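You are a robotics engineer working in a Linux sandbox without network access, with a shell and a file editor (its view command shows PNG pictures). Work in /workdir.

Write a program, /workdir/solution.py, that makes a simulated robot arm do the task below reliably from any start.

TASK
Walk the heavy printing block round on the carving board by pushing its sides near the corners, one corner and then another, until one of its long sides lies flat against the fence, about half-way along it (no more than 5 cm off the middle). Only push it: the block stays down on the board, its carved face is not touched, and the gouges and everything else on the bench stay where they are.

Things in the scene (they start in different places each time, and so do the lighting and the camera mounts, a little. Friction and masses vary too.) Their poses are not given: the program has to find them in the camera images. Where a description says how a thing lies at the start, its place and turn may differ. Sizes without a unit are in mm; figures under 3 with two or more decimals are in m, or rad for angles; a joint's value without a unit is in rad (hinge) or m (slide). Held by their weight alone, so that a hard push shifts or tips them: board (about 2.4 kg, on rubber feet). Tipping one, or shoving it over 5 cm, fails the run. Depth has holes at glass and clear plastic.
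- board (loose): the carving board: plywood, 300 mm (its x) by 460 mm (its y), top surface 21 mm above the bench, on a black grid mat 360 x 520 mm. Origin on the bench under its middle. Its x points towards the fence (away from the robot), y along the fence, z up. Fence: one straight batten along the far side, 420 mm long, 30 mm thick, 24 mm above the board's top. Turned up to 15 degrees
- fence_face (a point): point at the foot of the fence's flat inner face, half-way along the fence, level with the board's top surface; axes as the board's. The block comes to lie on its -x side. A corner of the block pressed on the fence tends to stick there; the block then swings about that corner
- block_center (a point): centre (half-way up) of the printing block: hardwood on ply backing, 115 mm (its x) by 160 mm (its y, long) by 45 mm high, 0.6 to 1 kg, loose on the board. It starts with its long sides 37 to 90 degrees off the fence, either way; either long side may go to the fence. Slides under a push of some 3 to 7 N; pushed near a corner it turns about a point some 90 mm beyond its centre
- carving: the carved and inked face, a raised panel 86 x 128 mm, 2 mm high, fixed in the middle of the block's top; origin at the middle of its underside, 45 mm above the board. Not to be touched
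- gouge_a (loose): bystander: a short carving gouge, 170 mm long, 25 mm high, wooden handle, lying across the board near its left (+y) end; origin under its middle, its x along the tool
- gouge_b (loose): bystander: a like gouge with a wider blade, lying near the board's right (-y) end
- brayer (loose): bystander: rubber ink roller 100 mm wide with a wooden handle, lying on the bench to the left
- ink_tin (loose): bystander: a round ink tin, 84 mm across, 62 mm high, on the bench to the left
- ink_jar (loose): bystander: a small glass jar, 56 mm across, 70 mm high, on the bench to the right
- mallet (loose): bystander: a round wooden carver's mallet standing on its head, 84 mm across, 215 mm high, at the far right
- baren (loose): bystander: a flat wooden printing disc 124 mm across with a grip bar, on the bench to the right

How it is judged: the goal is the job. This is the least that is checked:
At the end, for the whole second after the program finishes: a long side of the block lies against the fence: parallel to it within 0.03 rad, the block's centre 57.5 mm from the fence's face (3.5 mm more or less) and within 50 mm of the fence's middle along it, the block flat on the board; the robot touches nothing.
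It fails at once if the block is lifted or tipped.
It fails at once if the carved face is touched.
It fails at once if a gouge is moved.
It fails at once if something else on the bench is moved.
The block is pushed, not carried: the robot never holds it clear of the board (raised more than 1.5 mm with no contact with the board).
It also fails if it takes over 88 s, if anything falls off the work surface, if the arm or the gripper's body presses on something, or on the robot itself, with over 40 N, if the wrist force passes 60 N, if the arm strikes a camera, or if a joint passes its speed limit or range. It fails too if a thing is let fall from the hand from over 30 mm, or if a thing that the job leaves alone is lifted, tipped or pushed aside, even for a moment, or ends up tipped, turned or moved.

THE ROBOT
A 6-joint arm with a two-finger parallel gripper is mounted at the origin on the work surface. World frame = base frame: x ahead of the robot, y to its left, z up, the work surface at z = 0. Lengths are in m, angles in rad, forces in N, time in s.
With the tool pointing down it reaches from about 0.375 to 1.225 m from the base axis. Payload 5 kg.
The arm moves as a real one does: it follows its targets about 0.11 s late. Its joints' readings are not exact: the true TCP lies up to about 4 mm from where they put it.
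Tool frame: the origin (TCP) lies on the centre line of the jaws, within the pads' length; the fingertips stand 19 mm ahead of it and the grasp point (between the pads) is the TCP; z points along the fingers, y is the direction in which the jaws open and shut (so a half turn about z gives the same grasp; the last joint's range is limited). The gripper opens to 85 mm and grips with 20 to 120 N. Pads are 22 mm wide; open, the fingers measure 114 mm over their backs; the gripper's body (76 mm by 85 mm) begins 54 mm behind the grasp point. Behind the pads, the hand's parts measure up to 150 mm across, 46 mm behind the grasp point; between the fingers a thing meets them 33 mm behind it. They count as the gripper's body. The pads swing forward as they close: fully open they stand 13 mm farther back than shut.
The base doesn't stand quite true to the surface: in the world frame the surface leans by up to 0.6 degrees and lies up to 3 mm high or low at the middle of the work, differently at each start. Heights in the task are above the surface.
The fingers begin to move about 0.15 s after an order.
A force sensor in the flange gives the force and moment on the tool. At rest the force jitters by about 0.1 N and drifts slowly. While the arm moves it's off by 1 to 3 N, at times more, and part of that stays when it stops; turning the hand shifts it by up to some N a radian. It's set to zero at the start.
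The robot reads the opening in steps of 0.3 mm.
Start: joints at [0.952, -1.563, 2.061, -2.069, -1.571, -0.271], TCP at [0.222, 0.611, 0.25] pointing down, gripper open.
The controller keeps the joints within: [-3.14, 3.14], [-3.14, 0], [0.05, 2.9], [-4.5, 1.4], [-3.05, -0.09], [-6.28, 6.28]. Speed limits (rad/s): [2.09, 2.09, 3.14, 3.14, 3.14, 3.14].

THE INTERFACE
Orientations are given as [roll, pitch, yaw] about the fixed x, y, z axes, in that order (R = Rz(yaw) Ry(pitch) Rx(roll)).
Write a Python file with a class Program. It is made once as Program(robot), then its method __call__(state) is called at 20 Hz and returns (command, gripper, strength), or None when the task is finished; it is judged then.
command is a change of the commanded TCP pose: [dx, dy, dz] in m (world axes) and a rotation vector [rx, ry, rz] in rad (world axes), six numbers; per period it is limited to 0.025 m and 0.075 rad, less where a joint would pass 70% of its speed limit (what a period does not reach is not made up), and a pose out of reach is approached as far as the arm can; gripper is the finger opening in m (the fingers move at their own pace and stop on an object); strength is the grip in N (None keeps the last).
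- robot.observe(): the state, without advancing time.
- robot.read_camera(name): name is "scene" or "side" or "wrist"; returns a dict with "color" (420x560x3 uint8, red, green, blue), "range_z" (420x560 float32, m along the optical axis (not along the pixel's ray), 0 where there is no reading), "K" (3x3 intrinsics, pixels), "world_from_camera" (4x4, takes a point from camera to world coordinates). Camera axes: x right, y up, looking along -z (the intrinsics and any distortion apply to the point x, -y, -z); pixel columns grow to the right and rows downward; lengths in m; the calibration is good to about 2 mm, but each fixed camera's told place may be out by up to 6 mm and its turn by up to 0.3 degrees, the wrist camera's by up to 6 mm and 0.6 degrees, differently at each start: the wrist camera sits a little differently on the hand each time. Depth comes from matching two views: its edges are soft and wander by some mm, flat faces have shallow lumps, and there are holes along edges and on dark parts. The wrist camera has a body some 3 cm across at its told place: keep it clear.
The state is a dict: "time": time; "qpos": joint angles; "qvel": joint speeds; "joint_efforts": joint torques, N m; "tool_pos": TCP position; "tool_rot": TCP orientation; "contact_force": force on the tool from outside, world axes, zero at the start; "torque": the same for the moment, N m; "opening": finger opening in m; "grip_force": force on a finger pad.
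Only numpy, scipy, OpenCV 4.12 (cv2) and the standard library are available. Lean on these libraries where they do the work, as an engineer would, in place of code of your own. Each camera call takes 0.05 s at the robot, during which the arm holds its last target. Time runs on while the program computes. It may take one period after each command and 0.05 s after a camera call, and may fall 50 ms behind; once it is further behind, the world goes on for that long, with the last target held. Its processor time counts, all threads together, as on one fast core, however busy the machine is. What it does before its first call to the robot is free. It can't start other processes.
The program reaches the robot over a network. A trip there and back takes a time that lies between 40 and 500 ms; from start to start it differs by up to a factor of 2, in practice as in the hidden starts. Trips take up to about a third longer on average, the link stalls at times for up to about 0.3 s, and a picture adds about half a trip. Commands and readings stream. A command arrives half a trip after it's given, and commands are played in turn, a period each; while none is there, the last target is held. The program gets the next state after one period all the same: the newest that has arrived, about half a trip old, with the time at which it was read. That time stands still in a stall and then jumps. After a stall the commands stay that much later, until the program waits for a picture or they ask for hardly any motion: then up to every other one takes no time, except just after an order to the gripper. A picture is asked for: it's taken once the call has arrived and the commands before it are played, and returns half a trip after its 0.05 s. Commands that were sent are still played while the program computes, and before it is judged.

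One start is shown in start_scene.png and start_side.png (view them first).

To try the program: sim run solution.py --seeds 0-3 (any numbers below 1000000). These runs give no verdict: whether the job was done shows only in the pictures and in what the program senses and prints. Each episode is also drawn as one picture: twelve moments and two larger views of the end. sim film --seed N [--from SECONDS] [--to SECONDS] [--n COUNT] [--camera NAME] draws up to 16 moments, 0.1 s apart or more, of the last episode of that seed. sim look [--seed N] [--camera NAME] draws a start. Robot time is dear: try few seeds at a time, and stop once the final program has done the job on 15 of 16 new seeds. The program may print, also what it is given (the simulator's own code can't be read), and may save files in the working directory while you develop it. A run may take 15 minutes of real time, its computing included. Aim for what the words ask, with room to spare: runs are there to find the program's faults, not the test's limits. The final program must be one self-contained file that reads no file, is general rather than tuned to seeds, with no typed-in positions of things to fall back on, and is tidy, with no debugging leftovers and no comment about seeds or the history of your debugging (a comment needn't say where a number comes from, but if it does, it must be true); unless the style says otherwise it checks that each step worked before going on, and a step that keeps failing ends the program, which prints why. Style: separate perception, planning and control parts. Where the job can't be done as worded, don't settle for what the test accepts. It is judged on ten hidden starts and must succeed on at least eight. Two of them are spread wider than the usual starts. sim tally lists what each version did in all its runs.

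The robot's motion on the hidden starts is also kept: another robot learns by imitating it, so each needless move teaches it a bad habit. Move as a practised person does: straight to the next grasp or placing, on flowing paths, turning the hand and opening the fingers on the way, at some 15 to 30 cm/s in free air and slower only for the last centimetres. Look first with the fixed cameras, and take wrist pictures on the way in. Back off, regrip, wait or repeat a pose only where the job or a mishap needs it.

View /workdir/start_scene.png

View /workdir/start_side.png

```bash
cd /workdir; ls -la; sim --help; sim run --help; sim look --help; sim film --help; nproc; python3 -c "import matplotlib; print(matplotlib.__version__)"
```

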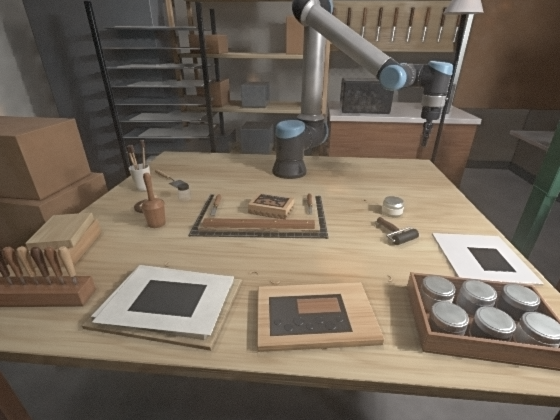

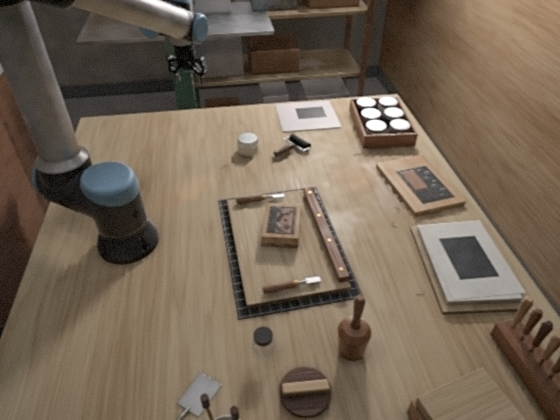

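```text
total 652
drwxr-xr-x  3 agent agent   4096 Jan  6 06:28 .
drwxr-xr-x 23 root  root    4096 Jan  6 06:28 ..
drwxr-xr-x  2 agent agent   4096 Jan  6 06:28 pics
-rw-r--r--  1 agent agent 317535 Jan  1  1970 start_scene.png
-rw-r--r--  1 agent agent 331889 Jan  1  1970 start_side.png
usage: sim [-h] {run,look,film,tally} ...

positional arguments:
  {run,look,film,tally}

options:
  -h, --help            show this help message and exit
usage: sim run [-h] [--seeds SEEDS] [--film] program

positional arguments:
  program

options:
  -h, --help     show this help message and exit
  --seeds SEEDS
  --film
usage: sim look [-h] [--seed SEED] [--camera CAMERA]

options:
  -h, --help       show this help message and exit
  --seed SEED
  --camera CAMERA
usage: sim film [-h] [--seed SEED] [--from START] [--to STOP] [--n N]
                [--camera CAMERA]

options:
  -h, --help       show this help message and exit
  --seed SEED
  --from START
  --to STOP
  --n N
  --camera CAMERA
4
Traceback (most recent call last):
  File "<string>", line 1, in <module>
    import matplotlib; print(matplotlib.__version__)
    ^^^^^^^^^^^^^^^^^
ModuleNotFoundError: No module named 'matplotlib'
```

```bash
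cd /workdir; mkdir -p dev data; cat > dev/cap.py <<'E'
import numpy as np, pickle, time, os
class Program:
    def __init__(s, robot):
        s.r=robot
    def __call__(s, st):
        d={'state':st}
        for n in ('scene','side','wrist'):
            d[n]=s.r.read_camera(n); print(n, s.r.observe()['time'])
        k=len(os.listdir('/workdir/data'))
        pickle.dump(d,open('/workdir/data/cap_%d_%d.pkl'%(k,int(abs(d['side']['world_from_camera'][0,3])*1e6)),'wb'))
        np.set_printoptions(precision=4,suppress=True)
        print(st)
        for n in ('scene','side','wrist'): print(d[n]['K'],d[n]['world_from_camera'],d[n].keys())
        return None
E
time sim run dev/cap.py --seeds 0-0; ls data pics; sim tally
```

```text
seed 0: ran (2.15 s, 0.06 s of it while the program computed)
  peaks (forces smoothed over 0.04 s; joint_speed as a share of its limit): {'wrist_N': 0.05, 'joint_speed': 0.0}
  printed:
    scene 0.2583
    side 0.5167
    wrist 0.7833
    {'time': 0.0, 'qpos': array([ 0.952 , -1.5633,  2.0612, -2.0688, -1.5708, -0.271 ]), 'qvel': array([ 0.0003, -0.0003, -0.0006, -0.0002, -0.0007,  0.0001]), 'joint_efforts': array([  0.0003, -42.4857, -41.3584,  -4.1246,  -0.0152,   0.0022]), 'tool_pos': array([0.2216, 0.6111, 0.2503]), 'tool_rot': array([ 3.1416, -0.0001,  1.223 ]), 'contact_force': array([0., 0., 0.]), 'torque': array([-0.    , -0.0004,  0.0003]), 'grip_force': 0.0, 'opening': 0.085408}
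    [[314.9046   0.     284.4422]
     [  0.     314.9046 207.4612]
     [  0.       0.       1.    ]] [[-0.0893 -0.4754  0.8753  1.6174]
     [ 0.9959 -0.0537  0.0724  0.1084]
     [ 0.0126  0.8782  0.4782  0.6671]
     [ 0.      0.      0.      1.    ]] dict_keys(['color', 'range_z', 'K', 'world_from_camera'])
    [[454.638    0.     282.8334]
     [  0.     454.638  206.5288]
     [  0.       0.       1.    ]] [[ 0.9887  0.0939 -0.1167  0.3603]
     [-0.1497  0.6463 -0.7482 -1.0966]
     [ 0.0051  0.7573  0.6531  1.0314]
     [ 0.      0.      0.      1.    ]] dict_keys(['color', 'range_z', 'K', 'world_from_camera'])
    [[446.9714   0.     281.675 ]
     [  0.     446.9714 209.496 ]
     [  0.       0.       1.    ]] [[ 0.9402  0.3259  0.0986  0.2648]
     [-0.3405  0.8999  0.2724  0.6737]
     [ 0.     -0.2897  0.9571  0.3748]
     [ 0.      0.      0.      1.    ]] dict_keys(['color', 'range_z', 'K', 'world_from_camera'])
1 run
data:
cap_0_360339.pkl

pics:
version 1, dev/cap.py: 1 runs, on seeds 0; peak wrist force 0 N, highest fall 0 mm, largest shift of a thing to be left alone 0 mm
The program as it stands hasn't run.

real	0m13.951s
user	0m0.027s
sys	0m0.050s
```

```bash
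cd /workdir; sed -i 's/^        print(st)//; /for n in .*print(d\[n\]/d' dev/cap.py; sim run dev/cap.py --seeds 1-7 | grep -v peaks; cat > dev/top.py <<'E'
import numpy as np, pickle, cv2, glob,sys
def cloud(c):
    K=c['K'];T=c['world_from_camera'];z=c['range_z']
    v,u=np.mgrid[:z.shape[0],:z.shape[1]]
    P=np.stack([(u-K[0,2])/K[0,0]*z,-(v-K[1,2])/K[1,1]*z,-z],-1)
    return P@T[:3,:3].T+T[:3,3], z>0
def ortho(c,h,x0=.3,y0=-.35,W=.6,H=.7,res=.0015):
    xs=np.arange(x0,x0+W,res);ys=np.arange(y0+H,y0,-res)
    X,Y=np.meshgrid(xs,ys);P=np.stack([X,Y,X*0+h],-1)
    T=c['world_from_camera'];K=c['K'];Q=(P-T[:3,3])@T[:3,:3]
    u=K[0,0]*Q[...,0]/-Q[...,2]+K[0,2];v=K[1,1]*-Q[...,1]/-Q[...,2]+K[1,2]
    return cv2.remap(c['color'],u.astype('f'),v.astype('f'),cv2.INTER_CUBIC)[...,::-1]
def hm(c,x0=.3,y0=-.35,W=.6,H=.7,res=.0015):
    P,ok=cloud(c);P=P[ok];P=P[P[:,2]<.12];P=P[np.argsort(P[:,2])]
    im=np.zeros((len(np.arange(y0+H,y0,-res)),len(np.arange(x0,x0+W,res)),3),np.uint8)
    col=cv2.applyColorMap(np.clip((P[:,2]+.01)/.09*255,0,255).astype(np.uint8)[:,None],cv2.COLORMAP_TURBO)[:,0]
    i=((y0+H-P[:,1])/res).astype(int);j=((P[:,0]-x0)/res).astype(int)
    m=(i>=0)&(j>=0)&(i<im.shape[0]-1)&(j<im.shape[1]-1)
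    for a in (0,1):
        for b in (0,1): im[i[m]+a,j[m]+b]=col[m]
    return im
if __name__=='__main__':
    fs=sorted(glob.glob('data/cap*'))
    d=pickle.load(open(fs[0],'rb'))
    cv2.imwrite('pics/t.png',np.vstack([np.hstack([ortho(d[n],.066),hm(d[n])]) for n in('scene','side')]))
    ims=[]
    for f in fs:
        d=pickle.load(open(f,'rb')); ims.append(ortho(d['side'],.045))
    cv2.imwrite('pics/u.png',np.vstack([np.hstack(ims[:4]),np.hstack(ims[4:8])]))
    cv2.imwrite('pics/w.png',d['wrist']['color'][...,::-1])
E
python3 dev/top.py
```

View /workdir/pics/t.png

View /workdir/pics/u.png

View /workdir/pics/w.png

```text
seed 1: ran (2.03 s, 0.11 s of it while the program computed)
  printed:
    scene 0.2667
    side 0.475
    wrist 0.675
seed 2: ran (2.1 s, 0.08 s of it while the program computed)
  printed:
    scene 0.25
    side 0.4917
    wrist 0.7417
seed 3: ran (2.32 s, 0.15 s of it while the program computed)
  printed:
    scene 0.3583
    side 0.65
    wrist 0.9417
seed 4: ran (2.26 s, 0.1 s of it while the program computed)
  printed:
    scene 0.3167
    side 0.5917
    wrist 0.8833
seed 5: ran (2.06 s, 0.1 s of it while the program computed)
  printed:
    scene 0.1167
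    side 0.5083
    wrist 0.7083
seed 6: ran (2.0 s, 0.07 s of it while the program computed)
  printed:
    scene 0.175
    side 0.4417
    wrist 0.65
seed 7: ran (2.17 s)
  printed:
    scene 0.2083
    side 0.5
    wrist 0.7833
7 run
```

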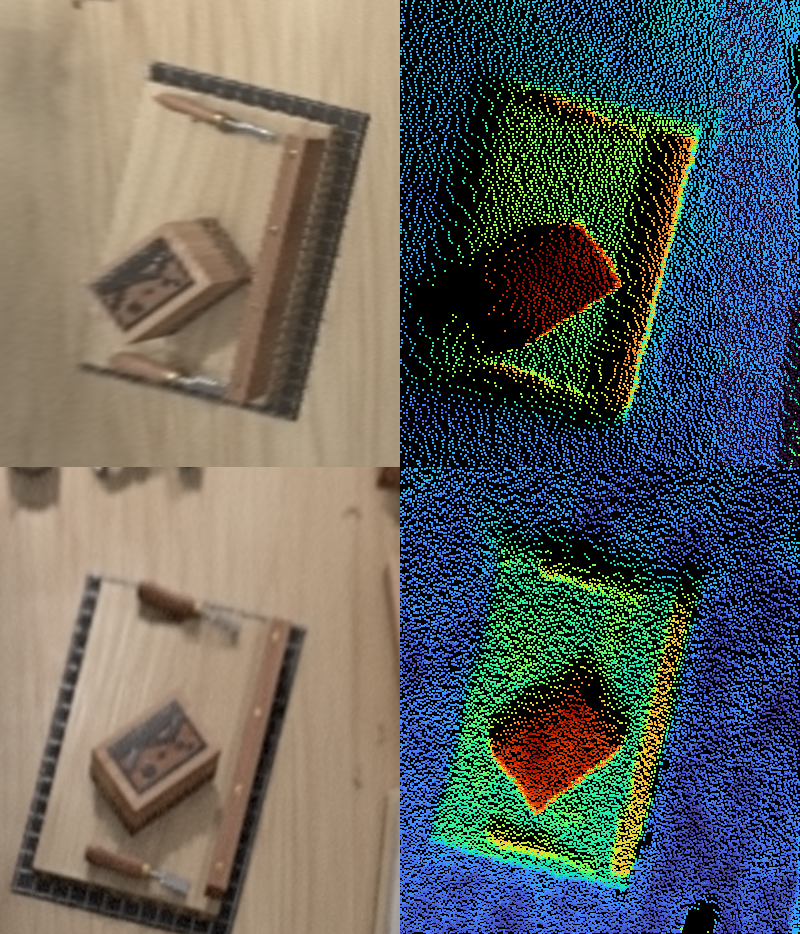

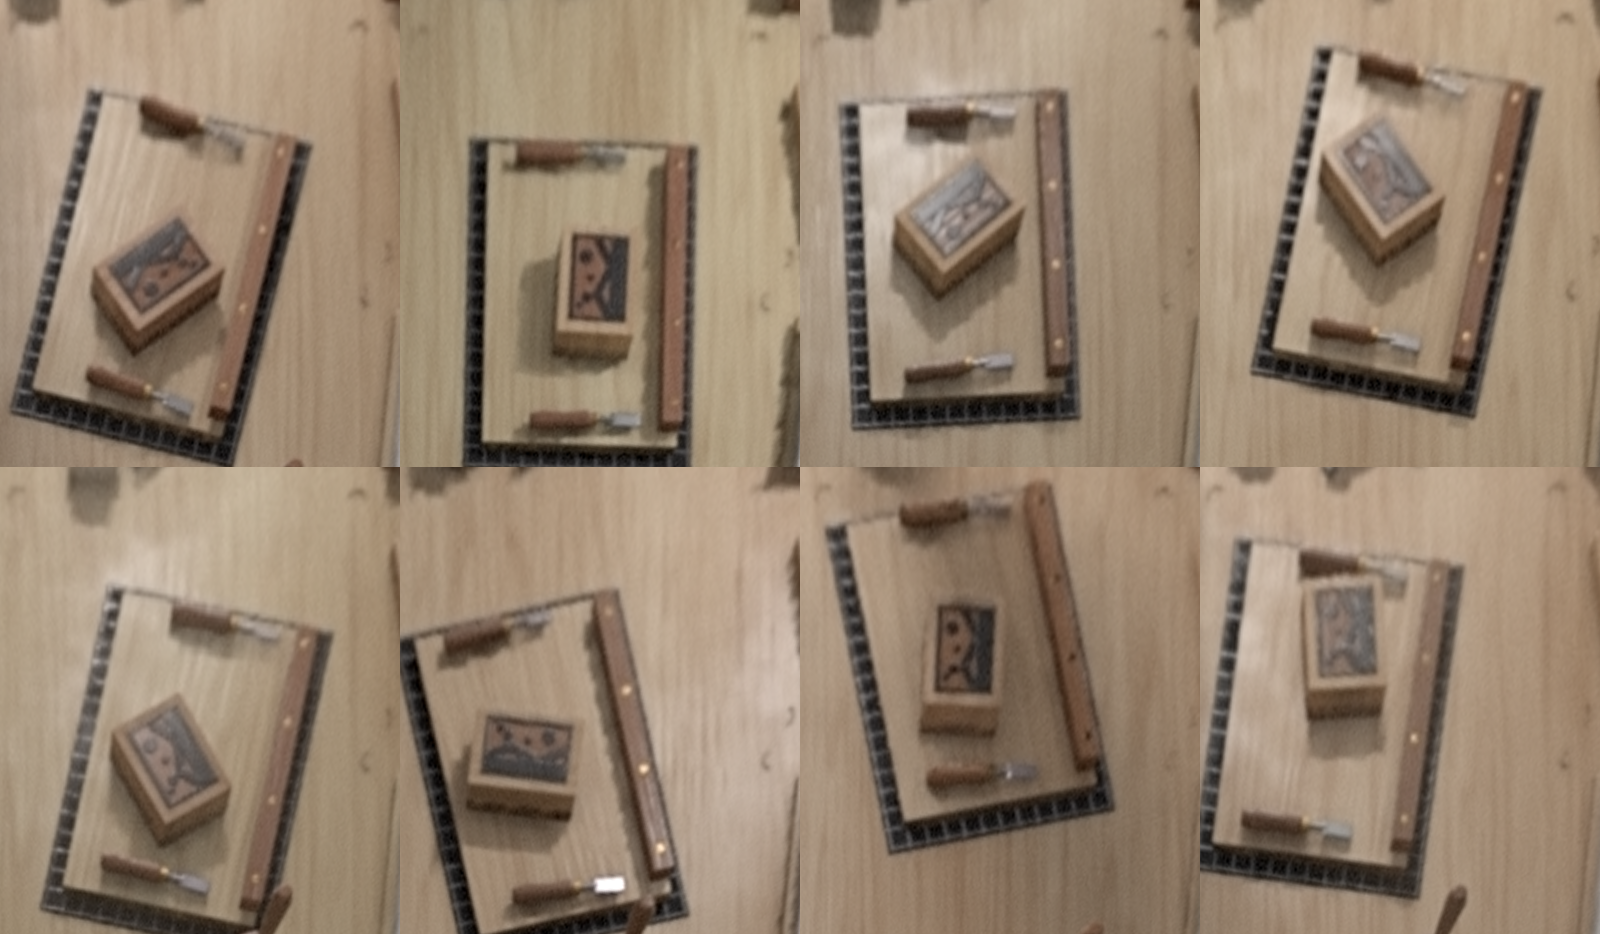

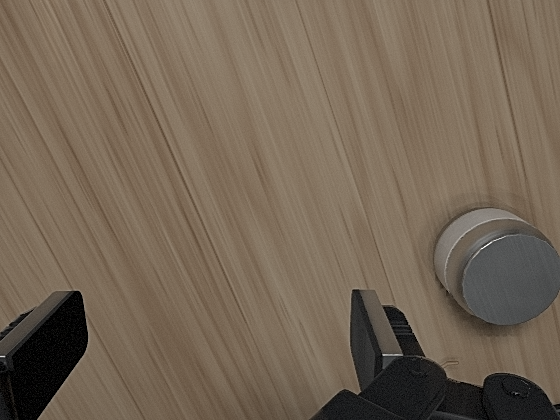

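```bash
cd /workdir; cat > dev/a.py <<'E'
import sys; sys.path.insert(0,'dev')
from top import *
from scipy.spatial.transform import Rotation as R
np.set_printoptions(precision=4,suppress=True,linewidth=160)
ims=[];hs=[]
for f in sorted(glob.glob('data/cap*')):
    d=pickle.load(open(f,'rb'));s=d['state'];w=d['wrist']
    T=np.eye(4);T[:3,:3]=R.from_euler('xyz',s['tool_rot']).as_matrix();T[:3,3]=s['tool_pos']
    M=np.linalg.inv(T)@w['world_from_camera']
    print(f,M[:3,3],R.from_matrix(M[:3,:3]).as_euler('xyz',degrees=True),w['K'][[0,0,1],[0,2,2]])
    for n in('scene','side','wrist'):
        P,ok=cloud(d[n]);m=ok&(abs(P[...,2])<.02)&(P[...,0]>.1)&(P[...,0]<.95)&(abs(P[...,1])<.8);Q=P[m]
        k=np.ones(len(Q),bool)
        for i in range(5):
            A=np.c_[Q[:,0]-.55,Q[:,1],np.ones(len(Q))];c=np.linalg.lstsq(A[k],Q[k,2],rcond=None)[0];r=Q[:,2]-A@c;k=abs(r)<2.5*r[k].std()
        print('   ',n,c,r[k].std().round(4))
    dz=cv2.applyColorMap(np.clip((w['range_z']-.08)/.12*255,0,255).astype(np.uint8),cv2.COLORMAP_TURBO)
    ims.append(np.vstack([w['color'][260:,:,::-1],dz[260:]]))
    hs.append(hm(d['side'],res=.002))
cv2.imwrite('pics/w.png',np.vstack([np.hstack(ims[:3]),np.hstack(ims[3:6])]))
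cv2.imwrite('pics/u.png',np.vstack([np.hstack(hs[:4]),np.hstack(hs[4:])]))
E
python3 dev/a.py
```

View /workdir/pics/w.png

View /workdir/pics/u.png

```text
data/cap_0_360339.pkl [ 0.0736  0.0193 -0.1244] [163.1543   0.0002  89.9809] [446.9714 281.675  209.496 ]
    scene [-0.0035  0.0091  0.0095] 0.0021
    side [-0.0041  0.009   0.0035] 0.0029
    wrist [-0.0156  0.0035  0.0015] 0.0007
data/cap_1_368426.pkl [ 0.0736  0.0193 -0.1244] [163.1537   0.0001  89.9803] [446.9714 281.675  209.496 ]
    scene [-0.005   0.0043 -0.0047] 0.0028
    side [-0.0097 -0.0006 -0.0041] 0.0031
    wrist [-0.0181 -0.0054  0.0016] 0.0007
data/cap_2_329463.pkl [ 0.0736  0.0193 -0.1244] [163.1537   0.0007  89.9807] [446.9714 281.675  209.496 ]
    scene [ 0.0134  0.003  -0.0025] 0.0028
    side [ 0.0113 -0.0011 -0.0035] 0.0029
    wrist [-0.0023 -0.0014 -0.0001] 0.0007
data/cap_3_354126.pkl [ 0.0736  0.0193 -0.1244] [163.1544  -0.0001  89.9805] [446.9714 281.675  209.496 ]
    scene [ 0.0047  0.0146 -0.0039] 0.0028
    side [ 0.0063  0.0094 -0.0018] 0.003
    wrist [-0.0004  0.0024  0.0006] 0.0007
data/cap_4_381634.pkl [ 0.0736  0.0193 -0.1244] [163.1544   0.0004  89.9806] [446.9714 281.675  209.496 ]
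    scene [-0.0071  0.0007  0.0074] 0.0029
    side [-0.0077  0.0011  0.0074] 0.003
    wrist [-0.0158 -0.007  -0.0031] 0.0007
data/cap_5_342948.pkl [ 0.0736  0.0193 -0.1244] [163.1531   0.0001  89.9812] [446.9714 281.675  209.496 ]
    scene [-0.001   0.0083  0.0024] 0.0028
    side [0.001  0.0112 0.003 ] 0.0029
    wrist [-0.006   0.0054 -0.0026] 0.0007
data/cap_6_367791.pkl [ 0.0736  0.0193 -0.1244] [163.1536  -0.0005  89.9796] [446.9714 281.675  209.496 ]
    scene [-0.0043  0.0038  0.0015] 0.0027
    side [-0.0039  0.0013  0.0082] 0.0029
    wrist [-0.0181 -0.0033  0.0065] 0.0007
data/cap_7_336798.pkl [ 0.0736  0.0193 -0.1244] [163.1533   0.0001  89.9806] [446.9714 281.675  209.496 ]
    scene [0.0028 0.0105 0.0039] 0.0025
    side [0.0049 0.0085 0.0001] 0.0029
    wrist [-0.0026 -0.0016  0.0077] 0.0007
```

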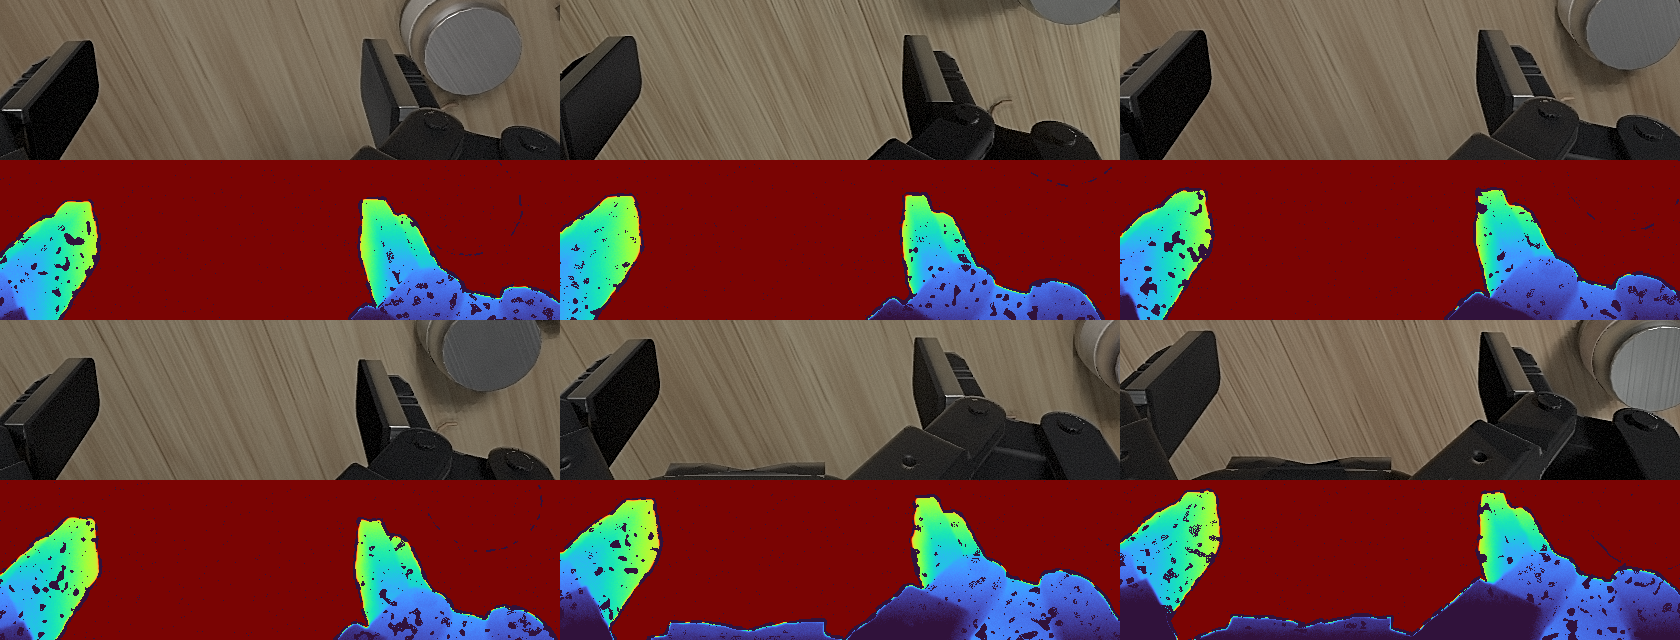

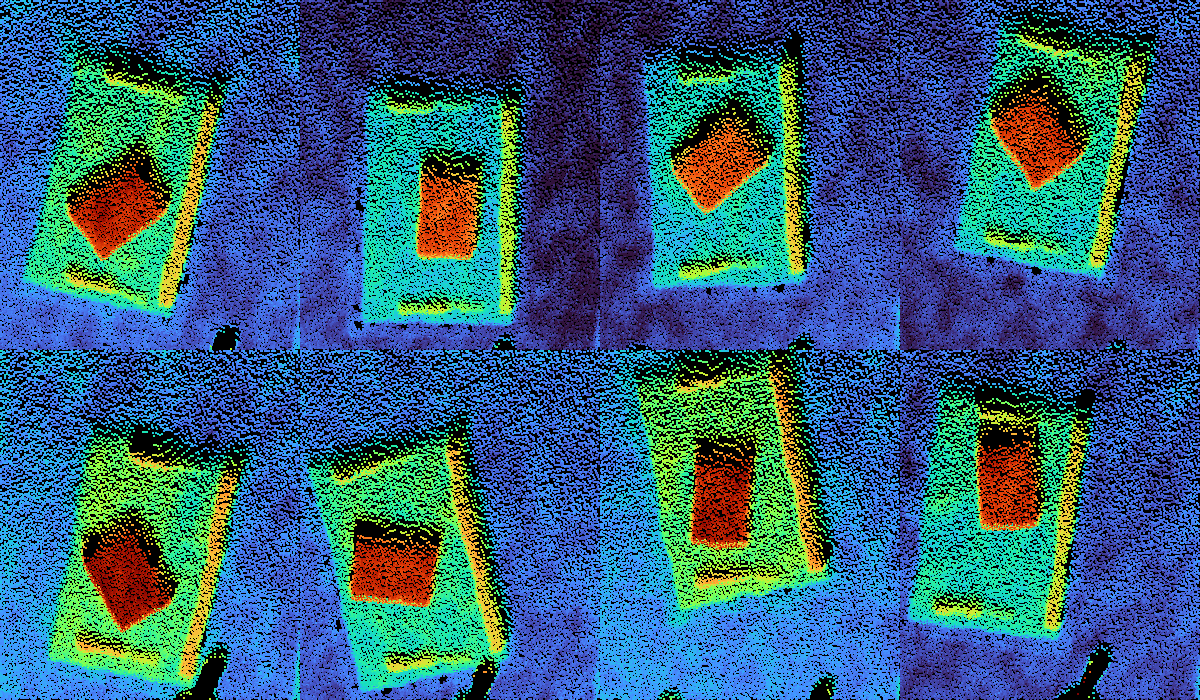

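```bash
cd /workdir; cat > dev/b.py <<'E'
import sys; sys.path.insert(0,'dev')
from top import *
from scipy.spatial.transform import Rotation as R
np.set_printoptions(precision=1,suppress=True,linewidth=160)
rows=[]
for f in sorted(glob.glob('data/cap*')):
    d=pickle.load(open(f,'rb'));s=d['state'];w=d['wrist']
    P,ok=cloud(w);P=P[ok&(w['range_z']<.2)]
    Q=(P-s['tool_pos'])@R.from_euler('xyz',s['tool_rot']).as_matrix()*1000
    im=np.full((400,1300,3),255,np.uint8)
    def pl(a,b,c,ox,oy):
        col=cv2.applyColorMap(np.clip(c,0,255).astype(np.uint8)[:,None],cv2.COLORMAP_TURBO)[:,0]
        i=(b*5+oy).astype(int);j=(a*5+ox).astype(int);m=(i>=0)&(i<400)&(j>=0)&(j<1300);im[i[m],j[m]]=col[m]
        for t in range(-60,61,10):
            cv2.line(im,(ox+t*5,oy-3),(ox+t*5,oy+3),(0,0,0));cv2.line(im,(ox-3,oy+t*5),(ox+3,oy+t*5),(0,0,0))
    pl(Q[:,1],Q[:,2],Q[:,0]*6+128,400,300)
    pl(Q[:,0],Q[:,2],Q[:,1]*2+128,1000,300)
    rows.append(im)
    o=[]
    for sg in(-1,1):
        F=Q[(Q[:,1]*sg>0)&(Q[:,2]>-30)&(Q[:,2]<25)]
        tip=np.percentile(F[:,2],99.5)
        G=F[(F[:,2]>tip-22)&(F[:,2]<tip-6)]
        xf=np.percentile(G[:,0],90)
        H=G[(G[:,0]<xf-5)&(G[:,0]>xf-18)]
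        yi=np.percentile(H[:,1]*sg,20)*sg
        o+=[tip,xf,yi]
    print(np.array(o),s['opening'])
cv2.imwrite('pics/w.png',np.vstack(rows[:3]))
E
python3 dev/b.py
```

View /workdir/pics/w.png

```text
[ 14.6   7.1 -40.2  21.    5.1  45.2] 0.085408
[ 19.1   7.  -46.3  20.7   6.9  39.3] 0.085408
[ 16.9  10.2 -41.8  17.5  10.9  43. ] 0.085408
[ 19.3   6.  -41.7  20.7   5.4  43.9] 0.085408
[ 17.8  11.  -42.4  18.8  11.7  43.1] 0.085408
[ 18.9  14.7 -40.7  20.2  14.4  44.6] 0.085408
[ 17.5   7.8 -40.5  18.7   8.1  45.4] 0.085408
[ 19.3   8.1 -43.9  20.5   8.7  41.6] 0.085408
```

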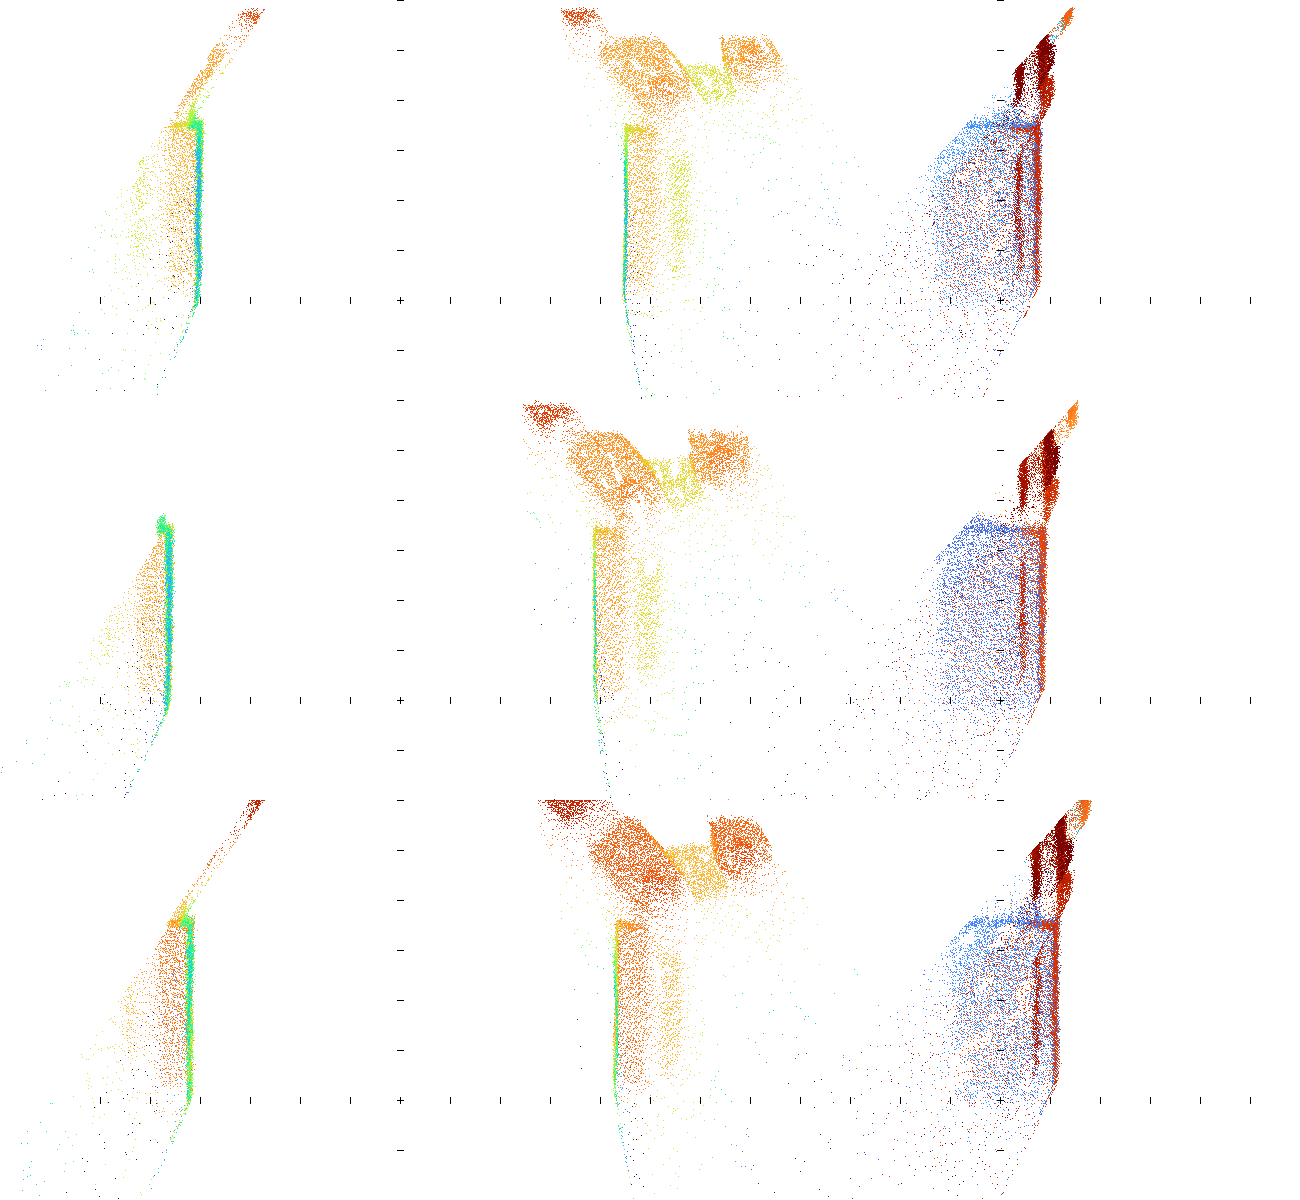

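```bash
cd /workdir; cat > dev/p0_head.py <<'E'
"""Walk a printing block round on its board until a long side lies against the fence.

Perception finds the board, the block and the gouges in depth pictures.  Planning
searches for a short run of curved pushes, each made near a corner of the block with a
second finger steadying the same side.  Control streams flowing hand paths and seats
the block on the fence by force.  Lengths are in m, angles in rad, forces in N; a
planar pose is (x, y, yaw).
"""
from dataclasses import dataclass

import cv2
import numpy as np
from scipy import ndimage
from scipy.interpolate import BSpline
from scipy.optimize import least_squares
from scipy.spatial.transform import Rotation

cv2.setNumThreads(1)

# The things, as half sizes and heights.
BOARD_HALF, BOARD_HEIGHT = np.array([0.150, 0.230]), 0.021
FENCE_HALF, FENCE_HEIGHT = np.array([0.015, 0.210]), 0.024
FENCE_X = 0.120                    # the fence's inner face, from the board's middle
BLOCK_HALF, BLOCK_HEIGHT = np.array([0.0575, 0.080]), 0.045
GOUGE_HALF, GOUGE_HEIGHT = np.array([0.085, 0.0125]), 0.025

# The hand, which pushes along its x axis with the narrow sides of both pads.
OPENING = 0.062
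PAD_FRONT = 0.011                  # the pushing face, from the TCP
PAD_LENGTH = 0.0375
TIP = 0.013                        # fingertips ahead of the TCP at this opening
FINGER_Y = OPENING / 2 + 0.003     # each finger's contact, from the hand's centre line
MIN_REACH = 0.375


class Failure(Exception):
    """A step could not be done; the message says why."""


def wrap(angle, period=2 * np.pi):
    return (angle + period / 2) % period - period / 2


def transform(pose, points):
    """Points given in the frame `pose`, expressed in that frame's parent."""
    pose, points = np.asarray(pose), np.asarray(points)
    c, s = np.cos(pose[..., 2]), np.sin(pose[..., 2])
    x, y = points[..., 0], points[..., 1]
    return np.stack([pose[..., 0] + c * x - s * y, pose[..., 1] + s * x + c * y], -1)


def compose(a, b):
    a, b = np.asarray(a), np.asarray(b)
    return np.concatenate([transform(a, b), (a[..., 2] + b[..., 2])[..., None]], -1)


def invert(pose):
    pose = np.asarray(pose)
    return compose(pose * [0, 0, -1], pose * [-1, -1, 0])


def relative(frame, pose):
    return compose(invert(frame), pose)


E
cat > dev/p1_perc.py <<'E'
# ------------------------------------------------------------------ perception

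def box_distance(pose, half, points):
    """Signed distance in plan from points to a rectangle, negative inside."""
    d = np.abs(transform(invert(pose), points)) - half
    return np.linalg.norm(np.maximum(d, 0), axis=-1) + np.minimum(d.max(-1), 0)


def fit_plane(points):
    """Coefficients of z = a x + b y + c through most of the points."""
    points = points[::max(1, len(points) // 3000)]
    if len(points) < 200:
        raise Failure("a flat surface was not where the camera should see one")
    rows = np.c_[points[:, :2], np.ones(len(points))]
    plane = np.array([0, 0, np.median(points[:, 2])])
    for _ in range(5):
        miss = np.abs(points[:, 2] - rows @ plane)
        near = miss <= 3 * np.median(miss)
        plane = np.linalg.lstsq(rows[near], points[near, 2], rcond=None)[0]
    return plane


class View:
    """A depth picture as world points, with heights above a reference plane."""

    def __init__(self, picture, stride=1):
        depth = picture["range_z"][::stride, ::stride]
        K, pose = picture["K"], picture["world_from_camera"]
        gap, nearest = ndimage.distance_transform_edt(depth <= 0, return_indices=True)
        v, u = np.indices(depth.shape) * stride
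        rays = np.stack([(u - K[0, 2]) / K[0, 0], (K[1, 2] - v) / K[1, 1], -np.ones(u.shape)], -1)
        self.eye = pose[:3, 3].copy()
        self.points = rays * depth[tuple(nearest)][..., None] @ pose[:3, :3].T + self.eye
        self.valid = gap <= 3
        self.height = self.eye_height = self.plane = None

    def shift(self, offset):
        self.points += offset
        self.eye += offset

    def level(self, plane):
        self.plane = plane
        self.height = self.points[..., 2] - self.points[..., :2] @ plane[:2] - plane[2]
        self.eye_height = self.eye[2] - self.eye[:2] @ plane[:2] - plane[2]

    def outline(self, level):
        """Slopes (plan offset per unit drop) of the rays along which the height crosses `level`."""
        slopes = []
        for a, b in ((np.s_[:-1], np.s_[1:]), (np.s_[:, :-1], np.s_[:, 1:])):
            above = self.height > level
            edge = (above[a] != above[b]) & self.valid[a] & self.valid[b]
            ha, hb = self.height[a][edge], self.height[b][edge]
            pa, pb = self.points[a][edge], self.points[b][edge]
            crossing = pa + (pb - pa) * ((level - ha) / (hb - ha))[:, None]
            slopes.append((crossing[:, :2] - self.eye[:2]) / (self.eye_height - level))
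        return np.vstack(slopes)


class Outline:
    """The rays of a view that graze an upright box between two heights."""

    def __init__(self, view, pose, half, level, top, gate):
        self.half = half
        drops = view.eye_height - np.linspace(level, top, 3)
        self.rays = view.eye[:2] + view.outline(level) * drops[:, None, None]
        self.rays = self.rays[:, np.abs(self.misses(pose)) < gate]

    def misses(self, pose):
        return box_distance(pose, self.half, self.rays).min(0)

    def support(self, pose, within):
        return int(np.sum(np.abs(self.misses(pose)) < within))


def fit_pose(misses, guess, noise):
    """The planar pose that best explains an outline; what is unseen stays as guessed."""
    scale = np.array([1, 1, 0.1])

    def residuals(step):
        return np.r_[misses(guess + step / scale), 0.2 * step] / noise

    fit = least_squares(residuals, np.zeros(3), loss="cauchy", x_scale=0.01, ftol=1e-4, max_nfev=25)
    return guess + fit.x / scale


def fence_pose(board):
    return compose(board, [FENCE_X + FENCE_HALF[0], 0, 0])


def match_board(view):
    """The board's rough pose, by matching its relief against a height map of the bench."""
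    cell, corner, shape = 0.006, np.array([0.15, -0.70]), (160, 234)
    top = BOARD_HEIGHT + FENCE_HEIGHT
    seen = view.valid & (view.height < 0.09)
    index = ((view.points[seen, :2] - corner) / cell).astype(int)
    inside = np.all((index >= 0) & (index < shape), 1)
    flat = np.ravel_multi_index(index[inside].T, shape)
    count = np.bincount(flat, minlength=np.prod(shape)).reshape(shape)
    total = np.bincount(flat, view.height[seen][inside].clip(0, top), np.prod(shape)).reshape(shape)
    nearest = ndimage.distance_transform_edt(count == 0, return_distances=False, return_indices=True)
    relief = (total / np.maximum(count, 1))[tuple(nearest)].astype(np.float32)

    grid = np.stack(np.mgrid[-40:41, -50:51], -1) * cell
    best = (-1, None)
    for yaw in np.radians(np.arange(-32, 33, 4)):
        pose = np.array([0, 0, yaw])
        model = (BOARD_HEIGHT * (box_distance(pose, BOARD_HALF, grid) < 0)
                 + FENCE_HEIGHT * (box_distance(fence_pose(pose), FENCE_HALF, grid) < 0))
        scores = cv2.matchTemplate(relief, model.astype(np.float32), cv2.TM_CCOEFF_NORMED)
        _, score, _, (j, i) = cv2.minMaxLoc(scores)
        if score > best[0]:
            best = (score, np.r_[corner + (np.array([i, j]) + [40.5, 50.5]) * cell, yaw])
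    if best[0] < 0.6:
        raise Failure("the board was not found")
    return best[1]


def largest_patch(mask):
    labels, count = ndimage.label(mask, np.ones((3, 3)))
    if count == 0:
        return mask
    return labels == 1 + np.argmax(np.bincount(labels.ravel())[1:])


def fit_block(view, guess, gate, noise):
    """The block's pose near `guess`, in a view levelled on the board's top."""
    for width in (gate, 4 * noise):
        outline = Outline(view, guess, BLOCK_HALF, 0.034, BLOCK_HEIGHT, width)
        guess = fit_pose(outline.misses, guess, max(noise, width / 6))
    if outline.support(guess, 2 * noise) < 50:
        raise Failure("the block's outline was not found")
    return guess


def find_gouge(view, board, block, side):
    """A gouge's pose on the board, from the ridge that it makes near one end."""
    local = transform(invert(board), view.points)
    ridge = (view.valid & (view.height > 0.007) & (view.height < GOUGE_HEIGHT + 0.01)
             & (local[..., 1] * side > 0.12) & (local[..., 1] * side < BOARD_HALF[1] + 0.01)
             & (local[..., 0] > -BOARD_HALF[0]) & (local[..., 0] < FENCE_X - 0.012))
    ridge[ridge] = box_distance(block, BLOCK_HALF, view.points[ridge]) > 0.015
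    return local, ridge


@dataclass
class Layout:
    board: np.ndarray      # in the world
    block: np.ndarray      # in the world
    gouges: list           # on the board
    top: float             # world height of the board's top under the block


def find_layout(picture):
    """Board, block and gouges from one fixed camera."""
    view = View(picture)
    x, y, z = np.moveaxis(view.points, -1, 0)
    view.level(fit_plane(view.points[view.valid & (np.abs(z) < 0.02) & (np.abs(x - 0.55) < 0.4)
                                     & (np.abs(y) < 0.6)]))
    board = match_board(view)
    view.valid &= box_distance(board, BOARD_HALF, view.points) < 0.06
    view.level(view.plane + [0, 0, BOARD_HEIGHT])
    for gate in (0.025, 0.010):
        rim = Outline(view, board, BOARD_HALF, -BOARD_HEIGHT / 2, 0, gate)
        fence = Outline(view, fence_pose(board), FENCE_HALF, FENCE_HEIGHT / 2, FENCE_HEIGHT, gate)
        board = fit_pose(lambda p: np.r_[rim.misses(p), fence.misses(fence_pose(p))], board, gate / 4)

    on_board = view.valid & (box_distance(board, BOARD_HALF, view.points) < 0.02)
    top = view.points[largest_patch(on_board & (np.abs(view.height - BLOCK_HEIGHT) < 0.008)), :2]
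    if len(top) < 200:
        raise Failure("the block was not found on the board")
    centre, size, angle = cv2.minAreaRect(top.astype(np.float32))
    block = np.r_[centre, np.radians(angle) + (np.pi / 2 if size[0] > size[1] else 0)]
    block = fit_block(view, block, 0.025, 0.002)
    return view, board, block, size
E
cat > dev/c.py <<'E'
import pickle,glob,time
exec(open('dev/p0_head.py').read()+open('dev/p1_perc.py').read())
np.set_printoptions(precision=1,suppress=True,linewidth=160)
S=np.array([1000,1000,57.3]);rows={'side':[],'scene':[]}
for f in sorted(glob.glob('data/cap*')):
    d=pickle.load(open(f,'rb'))
    for n in('side','scene'):
        t=time.process_time();v,b,k,sz=find_layout(d[n]);t=time.process_time()-t
        r=relative(b,k);r[2]=wrap(r[2],np.pi)
        print(n,b*S,r*S,np.array(sz)*1000,round(t,3))
        X,Y=np.meshgrid(np.arange(-.2,.2,.001),np.arange(.28,-.28,-.001))
        im=np.full(X.shape+(3,),255,np.uint8)
        def px(p): return np.c_[(p[:,0]+.2)*1000,(.28-p[:,1])*1000].astype(int)
        for lv,c in((-.0105,(255,0,0)),(.012,(0,160,0)),(.034,(0,0,255))):
            for p in px(transform(invert(b),v.eye[:2]+v.outline(lv)*(v.eye_height-lv))): cv2.circle(im,tuple(map(int,p)),1,c,-1)
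        C=np.array([[1,1],[1,-1],[-1,-1],[-1,1]])
        for p,h in(([0,0,0],BOARD_HALF),(fence_pose(np.zeros(3)),FENCE_HALF),(r,BLOCK_HALF)): cv2.polylines(im,[px(transform(p,C*h))],True,(0,0,0))
        rows[n].append(im)
cv2.imwrite('pics/u.png',np.vstack([np.hstack(rows[n][:2]+rows[n][5:8:2]) for n in rows]))
E
python3 dev/c.py
```

View /workdir/pics/u.png

```text
side [547.8 -24.3 -13.8] [ -0.2 -51.3 -40. ] [166.  121.4] 0.563
scene [546.3 -24.5 -14. ] [ -1.4 -49.  -42.7] [169.7 124. ] 0.309
side [578.1 -62.8  -1.3] [ 15.3 -19.2  -2.2] [172.1 115.5] 0.252
scene [580.1 -62.3  -1.2] [ 14.7 -14.4  -1.6] [167.7 128.3] 0.272
side [547.4  10.6   2.4] [-10.9   9.  -52.3] [160.3 123.7] 0.234
scene [548.9  15.2   2.7] [-12.    8.7 -52.1] [172.4 116.2] 0.274
side [601.3  50.5 -11.8] [-31.7  12.1  46.2] [125.3 165.1] 0.23
scene [596.6  46.1 -11.7] [-34.   13.9  45.4] [128.5 164.7] 0.23
side [585.8 -69.1 -11.4] [-24.3 -49.4  40.5] [124.4 166.5] 0.241
scene [588.4 -66.5 -11.7] [-24.  -47.7  41.4] [133.  167.2] 0.219
side [515.7 -75.3  13.1] [-34.2 -14.   71.1] [126.5 162.9] 0.265
scene [521.3 -79.4  12.6] [-33.  -14.7  71.2] [121.5 185.7] 0.228
side [559.   87.7  11.4] [-21.6 -43.2 -15.8] [166.4 107.1] 0.239
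scene [558.9  89.6  11.5] [-28.4 -39.8 -13.4] [161.9 129.6] 0.251
side [496.3  20.4  -7.9] [10.3 58.6  9.8] [116.2 172.1] 0.262
scene [499.4  21.   -8.1] [11.9 55.6  7.6] [156.3 127.4] 0.341
```

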